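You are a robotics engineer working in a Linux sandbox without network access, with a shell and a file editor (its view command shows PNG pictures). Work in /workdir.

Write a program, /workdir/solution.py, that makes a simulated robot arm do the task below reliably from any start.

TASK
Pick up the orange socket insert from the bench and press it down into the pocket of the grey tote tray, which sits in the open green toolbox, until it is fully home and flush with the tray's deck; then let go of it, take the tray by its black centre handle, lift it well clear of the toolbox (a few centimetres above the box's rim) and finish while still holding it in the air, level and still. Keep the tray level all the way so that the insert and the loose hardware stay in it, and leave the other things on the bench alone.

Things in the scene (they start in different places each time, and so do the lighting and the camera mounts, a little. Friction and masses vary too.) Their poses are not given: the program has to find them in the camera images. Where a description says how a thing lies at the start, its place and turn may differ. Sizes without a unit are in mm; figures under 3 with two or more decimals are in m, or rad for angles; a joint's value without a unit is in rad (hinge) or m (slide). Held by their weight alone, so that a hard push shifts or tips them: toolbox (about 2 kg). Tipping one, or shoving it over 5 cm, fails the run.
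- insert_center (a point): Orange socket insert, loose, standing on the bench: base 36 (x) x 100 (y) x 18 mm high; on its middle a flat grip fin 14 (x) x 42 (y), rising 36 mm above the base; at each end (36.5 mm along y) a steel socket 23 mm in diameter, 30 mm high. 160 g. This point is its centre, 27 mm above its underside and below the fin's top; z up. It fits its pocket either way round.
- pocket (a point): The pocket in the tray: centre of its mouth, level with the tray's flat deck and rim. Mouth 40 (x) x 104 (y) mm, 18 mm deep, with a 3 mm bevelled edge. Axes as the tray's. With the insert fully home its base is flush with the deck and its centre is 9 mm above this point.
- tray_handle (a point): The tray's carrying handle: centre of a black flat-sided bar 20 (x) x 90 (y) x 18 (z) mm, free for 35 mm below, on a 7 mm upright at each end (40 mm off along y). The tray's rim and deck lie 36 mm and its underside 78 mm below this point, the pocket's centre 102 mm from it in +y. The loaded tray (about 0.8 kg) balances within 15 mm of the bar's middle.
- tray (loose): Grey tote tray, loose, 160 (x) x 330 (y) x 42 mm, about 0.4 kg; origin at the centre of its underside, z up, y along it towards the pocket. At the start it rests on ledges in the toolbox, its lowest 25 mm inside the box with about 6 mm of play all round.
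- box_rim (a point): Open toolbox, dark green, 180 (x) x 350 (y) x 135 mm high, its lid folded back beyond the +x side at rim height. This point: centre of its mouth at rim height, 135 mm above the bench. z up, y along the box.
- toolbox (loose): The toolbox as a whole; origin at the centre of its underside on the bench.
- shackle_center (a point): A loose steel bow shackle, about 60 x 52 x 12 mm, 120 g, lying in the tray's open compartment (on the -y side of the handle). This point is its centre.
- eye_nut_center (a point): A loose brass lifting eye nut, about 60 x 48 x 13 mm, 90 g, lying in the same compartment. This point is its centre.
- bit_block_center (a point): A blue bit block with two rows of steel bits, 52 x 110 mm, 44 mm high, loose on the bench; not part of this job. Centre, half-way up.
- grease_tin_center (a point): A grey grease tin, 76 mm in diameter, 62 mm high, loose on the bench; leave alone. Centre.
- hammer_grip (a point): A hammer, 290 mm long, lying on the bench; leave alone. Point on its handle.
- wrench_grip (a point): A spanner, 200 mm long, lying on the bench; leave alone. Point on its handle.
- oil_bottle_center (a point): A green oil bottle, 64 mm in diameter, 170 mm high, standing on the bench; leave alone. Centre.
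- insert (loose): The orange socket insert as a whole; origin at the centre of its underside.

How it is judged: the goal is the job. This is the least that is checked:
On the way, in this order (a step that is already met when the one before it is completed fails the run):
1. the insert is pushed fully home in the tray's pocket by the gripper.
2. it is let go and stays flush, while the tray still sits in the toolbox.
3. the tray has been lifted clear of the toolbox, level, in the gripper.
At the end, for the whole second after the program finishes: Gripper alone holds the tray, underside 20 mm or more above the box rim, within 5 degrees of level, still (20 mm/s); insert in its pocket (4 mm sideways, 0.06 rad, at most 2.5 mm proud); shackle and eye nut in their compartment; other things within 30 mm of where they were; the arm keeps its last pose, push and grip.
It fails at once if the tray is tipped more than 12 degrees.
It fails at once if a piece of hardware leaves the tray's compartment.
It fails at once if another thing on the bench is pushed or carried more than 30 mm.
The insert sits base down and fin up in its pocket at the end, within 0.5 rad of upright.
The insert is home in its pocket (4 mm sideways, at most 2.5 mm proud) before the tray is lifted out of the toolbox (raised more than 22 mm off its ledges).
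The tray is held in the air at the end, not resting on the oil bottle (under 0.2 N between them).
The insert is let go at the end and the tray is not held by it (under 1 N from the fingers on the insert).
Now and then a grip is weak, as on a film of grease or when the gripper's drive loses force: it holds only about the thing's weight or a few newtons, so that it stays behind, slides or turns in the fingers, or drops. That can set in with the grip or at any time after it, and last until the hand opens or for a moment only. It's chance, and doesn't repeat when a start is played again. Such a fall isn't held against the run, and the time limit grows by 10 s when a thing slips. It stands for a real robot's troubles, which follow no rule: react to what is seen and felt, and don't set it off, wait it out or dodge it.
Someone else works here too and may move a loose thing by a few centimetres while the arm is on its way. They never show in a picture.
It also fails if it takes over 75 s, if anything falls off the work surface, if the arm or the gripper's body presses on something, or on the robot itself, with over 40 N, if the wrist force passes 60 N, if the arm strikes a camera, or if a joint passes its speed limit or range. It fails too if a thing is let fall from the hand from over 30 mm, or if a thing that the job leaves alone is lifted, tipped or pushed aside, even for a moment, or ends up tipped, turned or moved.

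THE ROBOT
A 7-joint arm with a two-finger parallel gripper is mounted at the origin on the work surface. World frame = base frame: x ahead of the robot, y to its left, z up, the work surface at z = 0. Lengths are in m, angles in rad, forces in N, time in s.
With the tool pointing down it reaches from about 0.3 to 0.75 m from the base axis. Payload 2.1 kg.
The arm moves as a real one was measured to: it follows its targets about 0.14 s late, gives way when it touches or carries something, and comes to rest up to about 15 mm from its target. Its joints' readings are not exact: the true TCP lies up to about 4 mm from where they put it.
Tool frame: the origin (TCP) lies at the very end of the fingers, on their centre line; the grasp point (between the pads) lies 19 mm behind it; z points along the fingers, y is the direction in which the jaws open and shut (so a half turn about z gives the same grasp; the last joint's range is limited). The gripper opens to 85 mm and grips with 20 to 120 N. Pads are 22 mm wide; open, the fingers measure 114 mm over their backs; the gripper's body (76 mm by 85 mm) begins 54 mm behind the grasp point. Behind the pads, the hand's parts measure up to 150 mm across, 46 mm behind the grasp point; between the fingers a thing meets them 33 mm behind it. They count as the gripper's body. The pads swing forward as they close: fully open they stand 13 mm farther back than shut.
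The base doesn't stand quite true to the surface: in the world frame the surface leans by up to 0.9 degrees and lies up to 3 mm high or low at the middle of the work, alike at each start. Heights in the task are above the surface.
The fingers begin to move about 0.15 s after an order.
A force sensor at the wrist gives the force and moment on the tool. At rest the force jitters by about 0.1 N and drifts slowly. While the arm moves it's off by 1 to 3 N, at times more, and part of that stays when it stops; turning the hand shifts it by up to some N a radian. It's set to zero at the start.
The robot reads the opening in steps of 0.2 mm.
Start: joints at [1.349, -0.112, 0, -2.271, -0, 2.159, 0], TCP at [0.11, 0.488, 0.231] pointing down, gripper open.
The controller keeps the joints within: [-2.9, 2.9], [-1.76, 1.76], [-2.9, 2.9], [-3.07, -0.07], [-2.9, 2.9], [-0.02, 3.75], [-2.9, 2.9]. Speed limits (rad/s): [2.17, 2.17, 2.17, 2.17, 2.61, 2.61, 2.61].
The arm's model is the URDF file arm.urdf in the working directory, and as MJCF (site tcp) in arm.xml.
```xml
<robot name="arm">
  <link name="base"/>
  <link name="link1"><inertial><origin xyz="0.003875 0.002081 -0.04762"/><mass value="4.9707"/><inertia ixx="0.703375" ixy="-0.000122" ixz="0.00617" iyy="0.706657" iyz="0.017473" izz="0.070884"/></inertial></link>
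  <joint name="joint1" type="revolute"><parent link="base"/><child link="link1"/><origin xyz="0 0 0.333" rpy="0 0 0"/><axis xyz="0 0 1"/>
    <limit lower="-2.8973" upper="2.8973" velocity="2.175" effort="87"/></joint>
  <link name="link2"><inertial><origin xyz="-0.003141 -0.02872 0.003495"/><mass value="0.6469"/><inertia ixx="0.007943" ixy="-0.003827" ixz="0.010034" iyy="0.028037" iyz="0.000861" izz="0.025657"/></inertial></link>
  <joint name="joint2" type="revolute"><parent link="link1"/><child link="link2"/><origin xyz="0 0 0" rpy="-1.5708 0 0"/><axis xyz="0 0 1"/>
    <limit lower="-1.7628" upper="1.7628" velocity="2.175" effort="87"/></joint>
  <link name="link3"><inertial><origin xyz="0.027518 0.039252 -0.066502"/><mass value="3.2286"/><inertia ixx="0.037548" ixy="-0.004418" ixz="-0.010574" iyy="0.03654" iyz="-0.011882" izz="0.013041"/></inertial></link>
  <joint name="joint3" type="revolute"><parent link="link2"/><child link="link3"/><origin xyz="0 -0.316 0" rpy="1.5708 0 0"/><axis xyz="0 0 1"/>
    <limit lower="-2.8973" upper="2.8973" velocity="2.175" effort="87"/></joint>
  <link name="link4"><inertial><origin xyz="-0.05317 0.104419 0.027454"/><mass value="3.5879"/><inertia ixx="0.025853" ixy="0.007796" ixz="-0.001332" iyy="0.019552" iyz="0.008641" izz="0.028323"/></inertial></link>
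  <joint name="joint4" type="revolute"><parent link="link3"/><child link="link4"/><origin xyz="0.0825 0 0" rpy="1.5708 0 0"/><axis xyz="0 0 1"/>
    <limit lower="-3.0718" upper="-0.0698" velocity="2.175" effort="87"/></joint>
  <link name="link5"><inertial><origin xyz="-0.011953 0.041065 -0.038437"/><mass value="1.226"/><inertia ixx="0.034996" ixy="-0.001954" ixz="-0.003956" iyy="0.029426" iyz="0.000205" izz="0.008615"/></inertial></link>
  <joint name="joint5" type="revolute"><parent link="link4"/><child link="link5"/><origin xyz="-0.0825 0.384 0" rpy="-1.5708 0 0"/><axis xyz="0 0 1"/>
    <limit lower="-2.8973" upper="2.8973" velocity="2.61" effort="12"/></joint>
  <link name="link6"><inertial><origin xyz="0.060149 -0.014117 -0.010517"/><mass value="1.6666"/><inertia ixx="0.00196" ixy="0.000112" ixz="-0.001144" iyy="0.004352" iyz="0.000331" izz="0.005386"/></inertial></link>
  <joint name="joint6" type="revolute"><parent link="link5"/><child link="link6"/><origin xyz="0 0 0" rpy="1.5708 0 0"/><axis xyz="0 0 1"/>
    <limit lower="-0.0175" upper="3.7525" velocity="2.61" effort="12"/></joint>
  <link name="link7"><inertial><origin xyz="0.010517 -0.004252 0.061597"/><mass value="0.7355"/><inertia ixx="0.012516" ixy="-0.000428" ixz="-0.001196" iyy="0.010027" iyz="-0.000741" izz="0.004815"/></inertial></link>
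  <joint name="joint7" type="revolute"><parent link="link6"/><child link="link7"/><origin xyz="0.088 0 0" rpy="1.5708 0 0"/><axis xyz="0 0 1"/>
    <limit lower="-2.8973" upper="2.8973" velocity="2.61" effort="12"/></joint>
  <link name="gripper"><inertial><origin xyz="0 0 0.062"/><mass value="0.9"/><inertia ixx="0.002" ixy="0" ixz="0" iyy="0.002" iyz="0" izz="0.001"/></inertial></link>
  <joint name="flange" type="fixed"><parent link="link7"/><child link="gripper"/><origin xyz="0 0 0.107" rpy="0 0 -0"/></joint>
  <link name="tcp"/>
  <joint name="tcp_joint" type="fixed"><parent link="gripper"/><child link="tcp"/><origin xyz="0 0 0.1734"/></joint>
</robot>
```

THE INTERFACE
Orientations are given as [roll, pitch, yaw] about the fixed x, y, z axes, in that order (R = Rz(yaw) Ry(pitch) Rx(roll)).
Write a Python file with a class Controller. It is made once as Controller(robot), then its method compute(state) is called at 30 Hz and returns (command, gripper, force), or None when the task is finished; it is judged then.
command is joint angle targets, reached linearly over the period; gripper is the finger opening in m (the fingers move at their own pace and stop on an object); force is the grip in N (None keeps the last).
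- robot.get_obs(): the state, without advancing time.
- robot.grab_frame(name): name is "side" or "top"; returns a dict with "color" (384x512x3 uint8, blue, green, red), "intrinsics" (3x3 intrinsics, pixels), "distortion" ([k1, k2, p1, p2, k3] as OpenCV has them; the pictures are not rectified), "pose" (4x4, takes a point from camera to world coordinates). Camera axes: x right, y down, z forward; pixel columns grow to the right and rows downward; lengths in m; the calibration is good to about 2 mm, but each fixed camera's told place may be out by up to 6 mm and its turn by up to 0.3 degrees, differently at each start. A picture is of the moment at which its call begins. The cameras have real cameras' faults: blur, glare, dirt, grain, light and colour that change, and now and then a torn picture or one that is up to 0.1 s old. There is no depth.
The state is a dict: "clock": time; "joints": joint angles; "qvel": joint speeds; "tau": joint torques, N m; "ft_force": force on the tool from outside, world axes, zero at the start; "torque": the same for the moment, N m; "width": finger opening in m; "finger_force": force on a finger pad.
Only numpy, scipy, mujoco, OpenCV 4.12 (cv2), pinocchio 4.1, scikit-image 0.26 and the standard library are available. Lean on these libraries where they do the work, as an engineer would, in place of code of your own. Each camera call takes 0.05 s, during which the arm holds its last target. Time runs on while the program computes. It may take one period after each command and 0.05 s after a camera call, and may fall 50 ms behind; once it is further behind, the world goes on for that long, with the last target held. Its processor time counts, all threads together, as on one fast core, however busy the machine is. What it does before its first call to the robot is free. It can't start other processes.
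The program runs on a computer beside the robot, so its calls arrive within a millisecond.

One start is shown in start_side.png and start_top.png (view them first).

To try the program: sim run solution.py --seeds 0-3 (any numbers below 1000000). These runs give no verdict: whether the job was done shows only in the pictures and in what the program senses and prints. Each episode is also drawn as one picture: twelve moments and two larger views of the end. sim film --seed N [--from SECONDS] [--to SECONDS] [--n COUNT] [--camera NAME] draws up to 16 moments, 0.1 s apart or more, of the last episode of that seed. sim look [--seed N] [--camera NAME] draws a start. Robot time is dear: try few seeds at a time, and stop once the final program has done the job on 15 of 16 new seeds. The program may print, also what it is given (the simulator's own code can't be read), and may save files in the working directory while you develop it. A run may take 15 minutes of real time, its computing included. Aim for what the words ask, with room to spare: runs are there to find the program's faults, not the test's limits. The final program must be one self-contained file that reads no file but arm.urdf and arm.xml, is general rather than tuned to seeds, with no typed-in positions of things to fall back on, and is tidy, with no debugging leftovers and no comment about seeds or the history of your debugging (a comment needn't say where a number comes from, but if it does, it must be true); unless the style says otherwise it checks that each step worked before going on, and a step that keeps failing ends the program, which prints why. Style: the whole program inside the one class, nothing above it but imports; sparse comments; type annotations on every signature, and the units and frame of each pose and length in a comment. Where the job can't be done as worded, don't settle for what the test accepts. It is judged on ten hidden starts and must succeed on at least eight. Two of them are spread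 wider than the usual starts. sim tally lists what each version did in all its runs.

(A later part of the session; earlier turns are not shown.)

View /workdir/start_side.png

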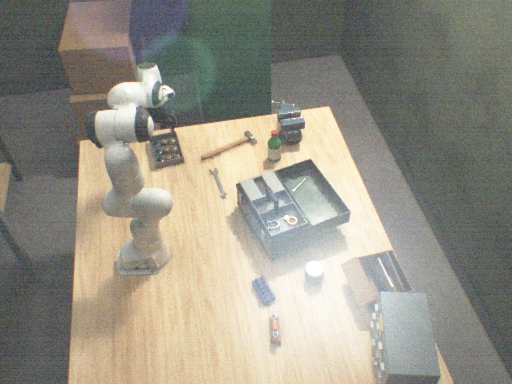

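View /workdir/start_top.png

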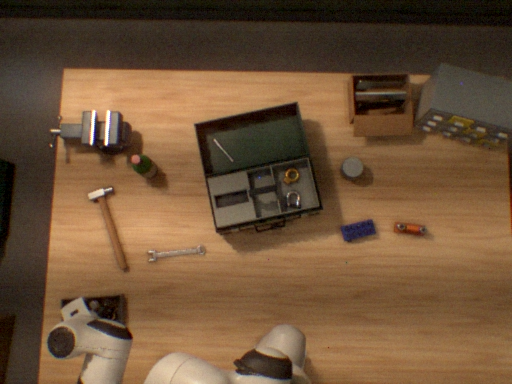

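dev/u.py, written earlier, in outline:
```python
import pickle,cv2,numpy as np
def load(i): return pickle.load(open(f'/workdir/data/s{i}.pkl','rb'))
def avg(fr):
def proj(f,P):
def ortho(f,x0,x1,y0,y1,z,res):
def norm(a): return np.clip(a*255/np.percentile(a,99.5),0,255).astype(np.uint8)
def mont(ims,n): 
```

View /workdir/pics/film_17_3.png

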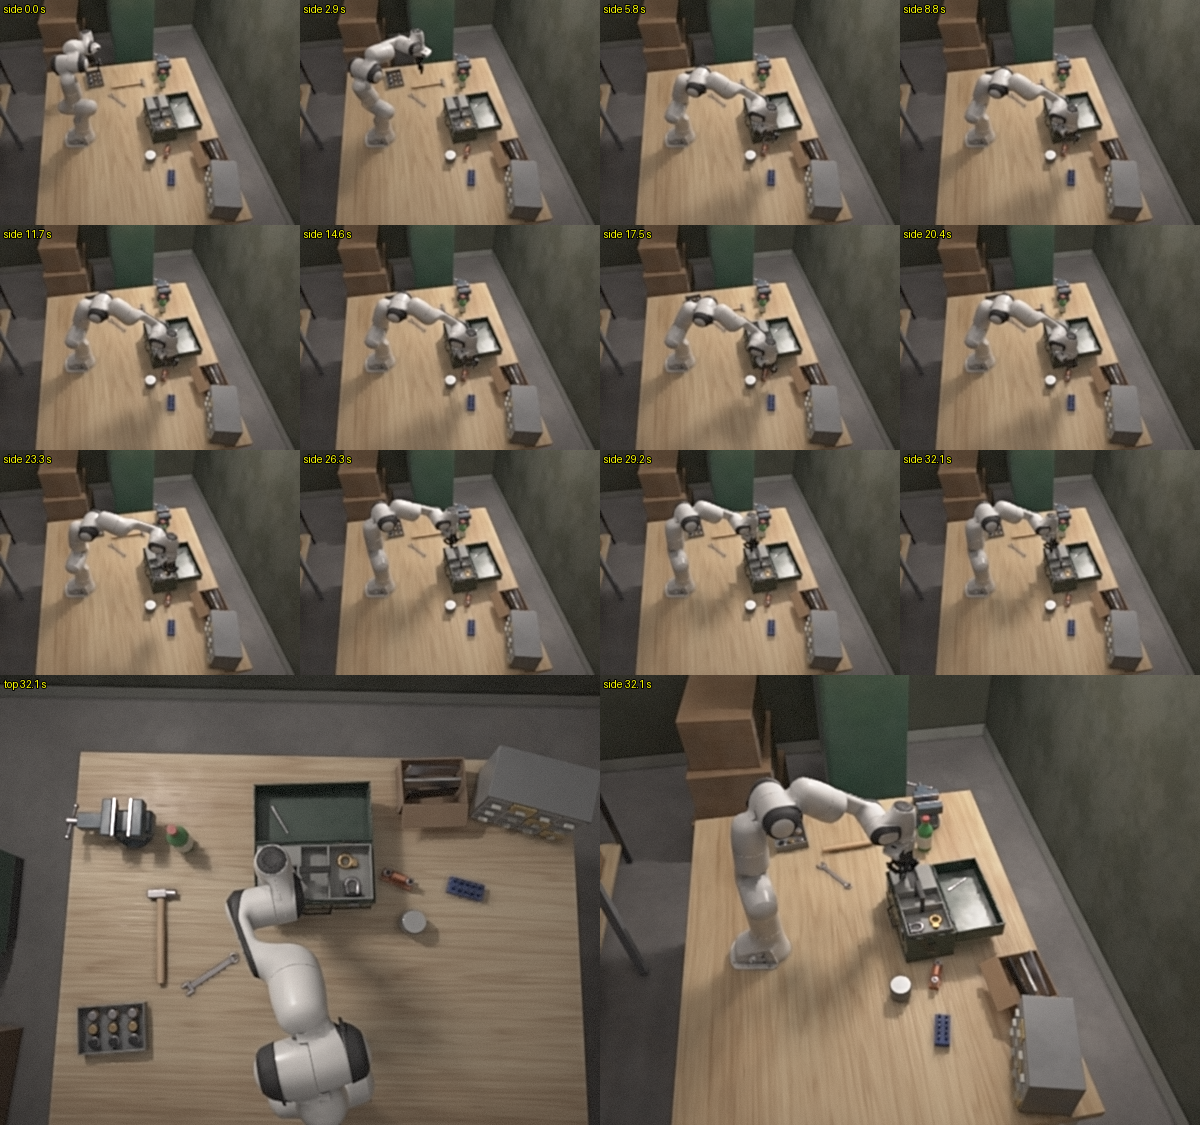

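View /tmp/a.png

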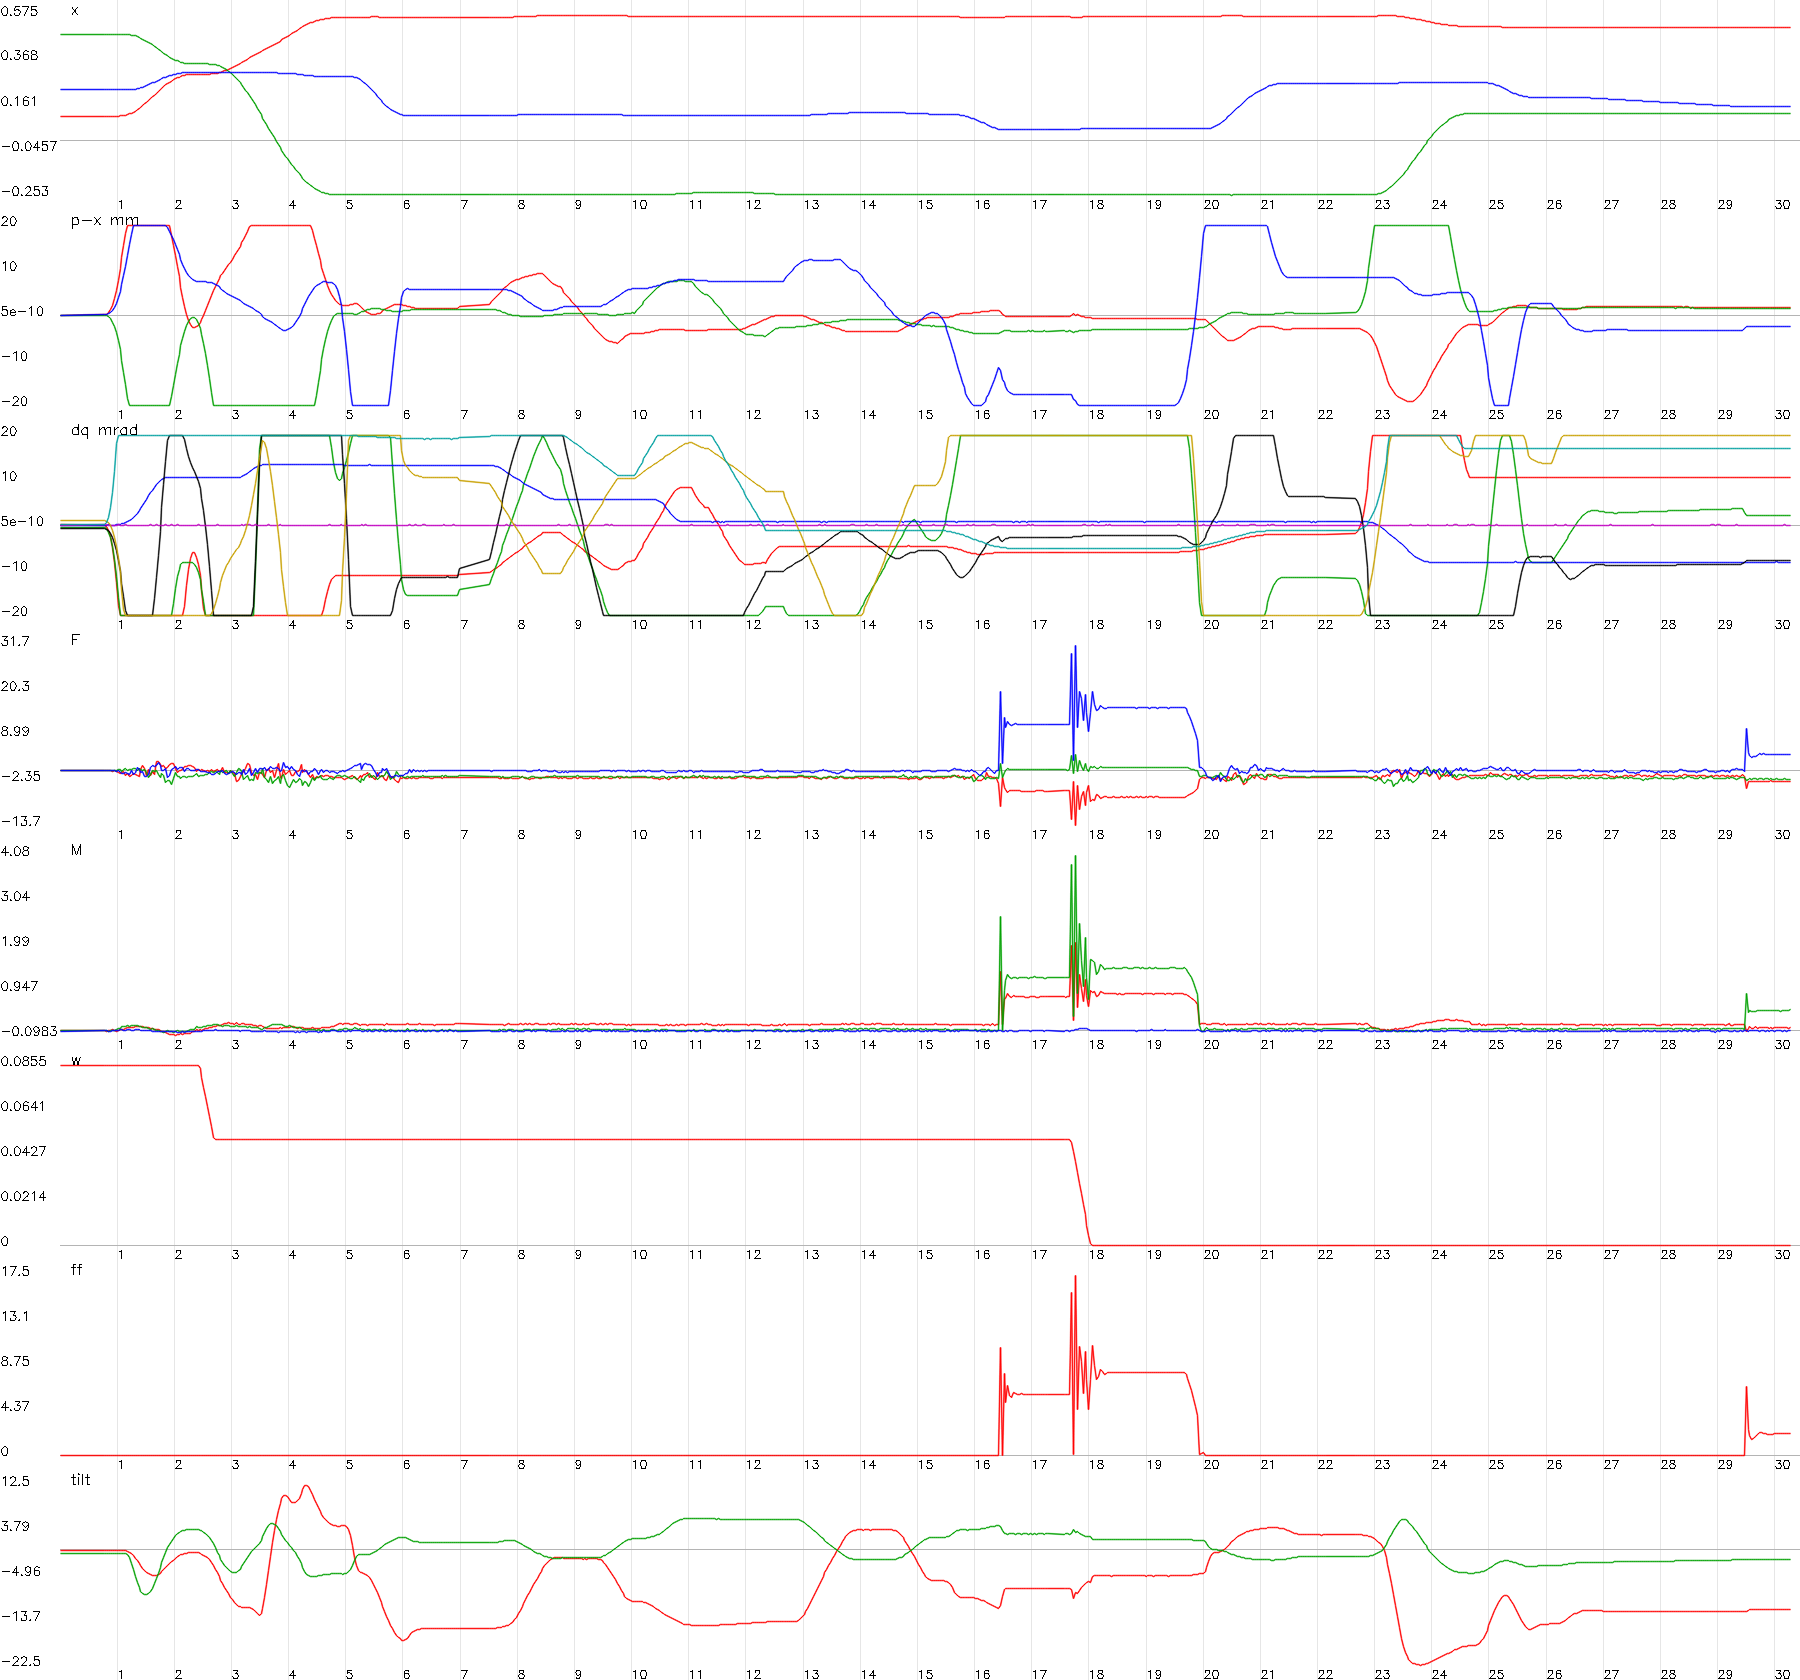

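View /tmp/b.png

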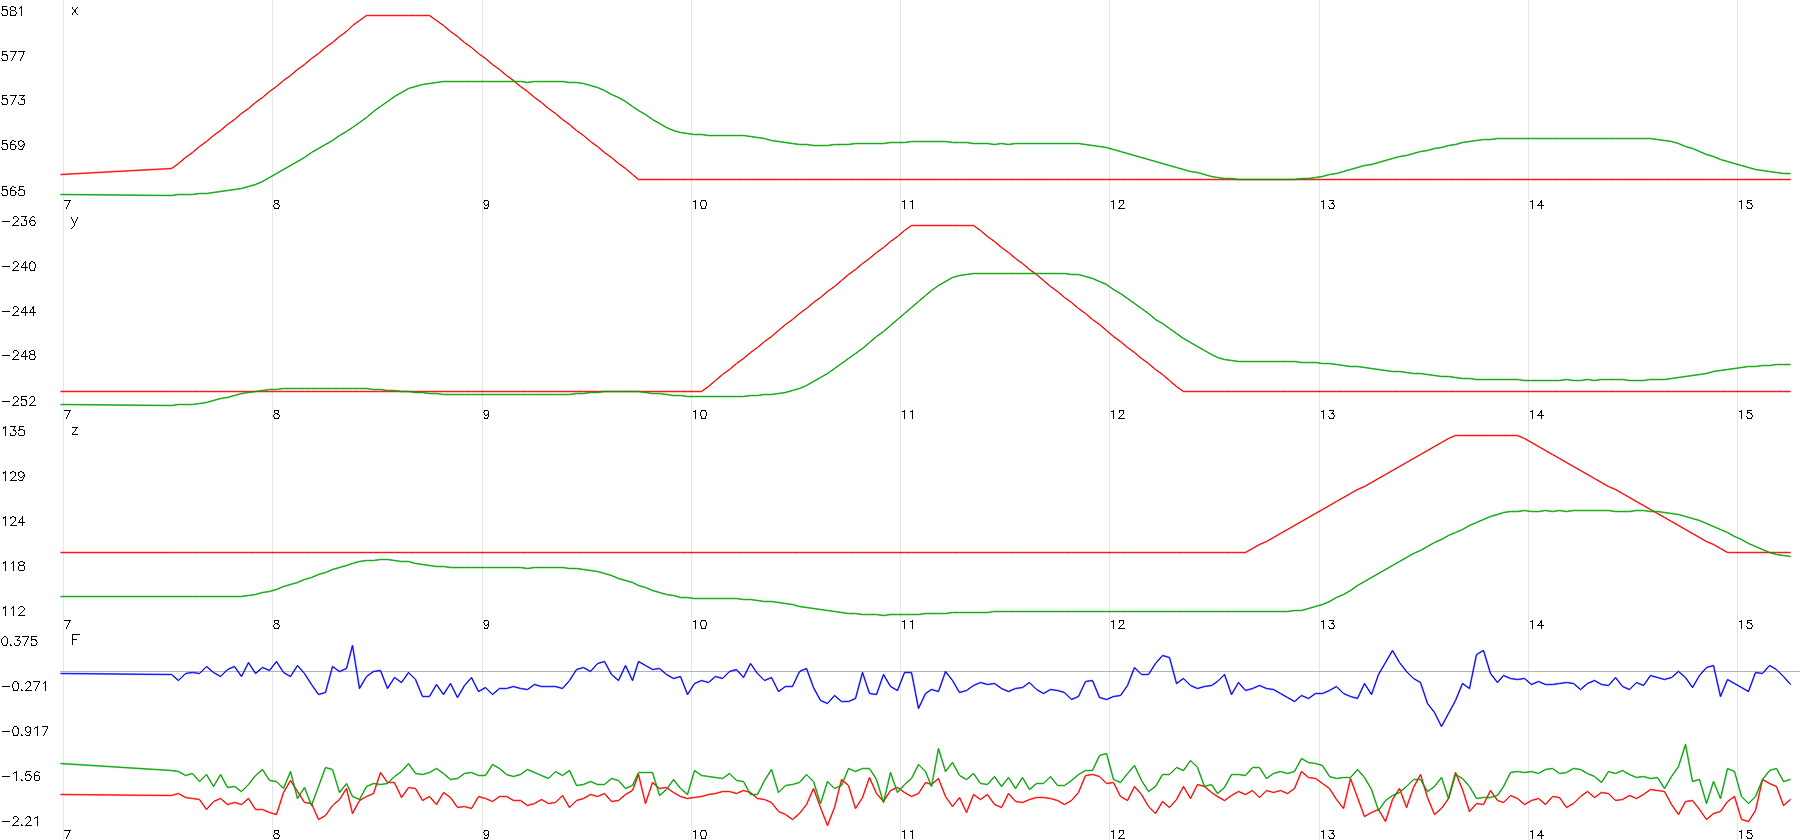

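```bash
cd /workdir/dev; cat > id.py <<'E'
from u import *
import mujoco
L,V=pickle.load(open('../data/probe.pkl','rb'));g=lambda k:np.array([l[k] for l in L]);t=g('clock')
m=mujoco.MjModel.from_xml_path('../arm.xml');d=mujoco.MjData(m)
q,qd,v,tau=g('joints'),g('q'),g('qvel'),g('tau')
Js=[];G=[];Ms=[]
for a,b in zip(q,v):
    d.qpos[:]=a;d.qvel[:]=b;mujoco.mj_forward(m,d);J=np.zeros((6,7));mujoco.mj_jacSite(m,d,J[:3],J[3:],0)
    Jf=np.zeros((6,7));mujoco.mj_jacBody(m,d,Jf[:3],Jf[3:],8);Js.append(Jf);G.append(d.qfrc_bias.copy());M=np.zeros((7,7));mujoco.mj_fullM(m,M,d.qM) if hasattr(d,'qM') else mujoco.mj_fullM(m,d,M);Ms.append(M)
Js=np.array(Js);G=np.array(G)
acc=np.gradient(v,t,axis=0);Ma=np.einsum('nij,nj->ni',np.array(Ms),acc)
ok=(np.abs(g('ft_force')[:,2])<2.5)
Kq=np.diag([40,30,50,25,35,25,10.]);Kx=np.diag([750,750,750,15,15,15.]);Dq=np.diag([4,6,5,5,3,2,1.]);Dx=np.diag([37,37,37,2,2,2.])
for lag in (1,2,3):
  e=np.roll(qd,lag,0)-q
  X=np.stack([np.einsum('nki,nk->ni',Js[:,s],np.einsum('nkj,nj->nk',Js[:,s],w)) for w in (e,v) for s in (slice(0,3),slice(3,6))],-1)
  D=lambda w:w[:,:,None]*np.eye(7)
  A=np.concatenate([X,D(e),D(v),D(e*0+1)],-1)[ok][5:].reshape(-1,25);y=(tau-G)[ok][5:].ravel()
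  c=np.linalg.lstsq(A,y,rcond=None)[0];print(lag,c.round(1),(A@c-y).reshape(-1,7).std(0))
e=np.roll(qd,1,0)-q
K=Kq+np.einsum('nki,kl,nlj->nij',Js,Kx,Js);Dm=Dq+np.einsum('nki,kl,nlj->nij',Js,Dx,Js)
u=np.einsum('nij,nj->ni',K,e)-np.einsum('nij,nj->ni',Dm,v)
plot(t,[(f'j{j+1}',np.c_[(tau-G)[:,j],u[:,j],np.tanh(v[:,j]/.005)].clip(-5,5)) for j in range(7)],'/tmp/a.png')
E
python id.py
```

View /tmp/a.png

```text
Traceback (most recent call last):
  File "/workdir/dev/id.py", line 9, in <module>
    Jf=np.zeros((6,7));mujoco.mj_jacBody(m,d,Jf[:3],Jf[3:],8);Js.append(Jf);G.append(d.qfrc_bias.copy());M=np.zeros((7,7));mujoco.mj_fullM(m,M,d.qM) if hasattr(d,'qM') else mujoco.mj_fullM(m,d,M);Ms.append(M)
                                                                                                                           ~~~~~~~~~~~~~~~^^^^^^^^^^
TypeError: mj_fullM(): incompatible function arguments. The following argument types are supported:
    1. (m: mujoco._structs.MjModel, d: mujoco._structs.MjData, dst: typing.Annotated[numpy.typing.NDArray[numpy.float64], "[m, n]", "flags.writeable", "flags.c_contiguous"]) -> None

Invoked with: <mujoco._structs.MjModel object at 0x7fc1f07684f0>, array([[0., 0., 0., 0., 0., 0., 0.],
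       [0., 0., 0., 0., 0., 0., 0.],
       [0., 0., 0., 0., 0., 0., 0.],
       [0., 0., 0., 0., 0., 0., 0.],
       [0., 0., 0., 0., 0., 0., 0.],
       [0., 0., 0., 0., 0., 0., 0.],
       [0., 0., 0., 0., 0., 0., 0.]]), array([ 1.5091,  2.1669, -0.0231,  1.4314, -0.0208,  1.1945,  1.278 , -0.014 , -0.908 , -0.0119,  0.0627,  0.0246,  0.0063, -0.0146,  0.01  ,  0.1224, -0.0005,
        0.1903,  0.0006, -0.1306,  0.0006,  0.0429, -0.0005,  0.0023, -0.0001, -0.0097,  0.0011, -0.0098])
```

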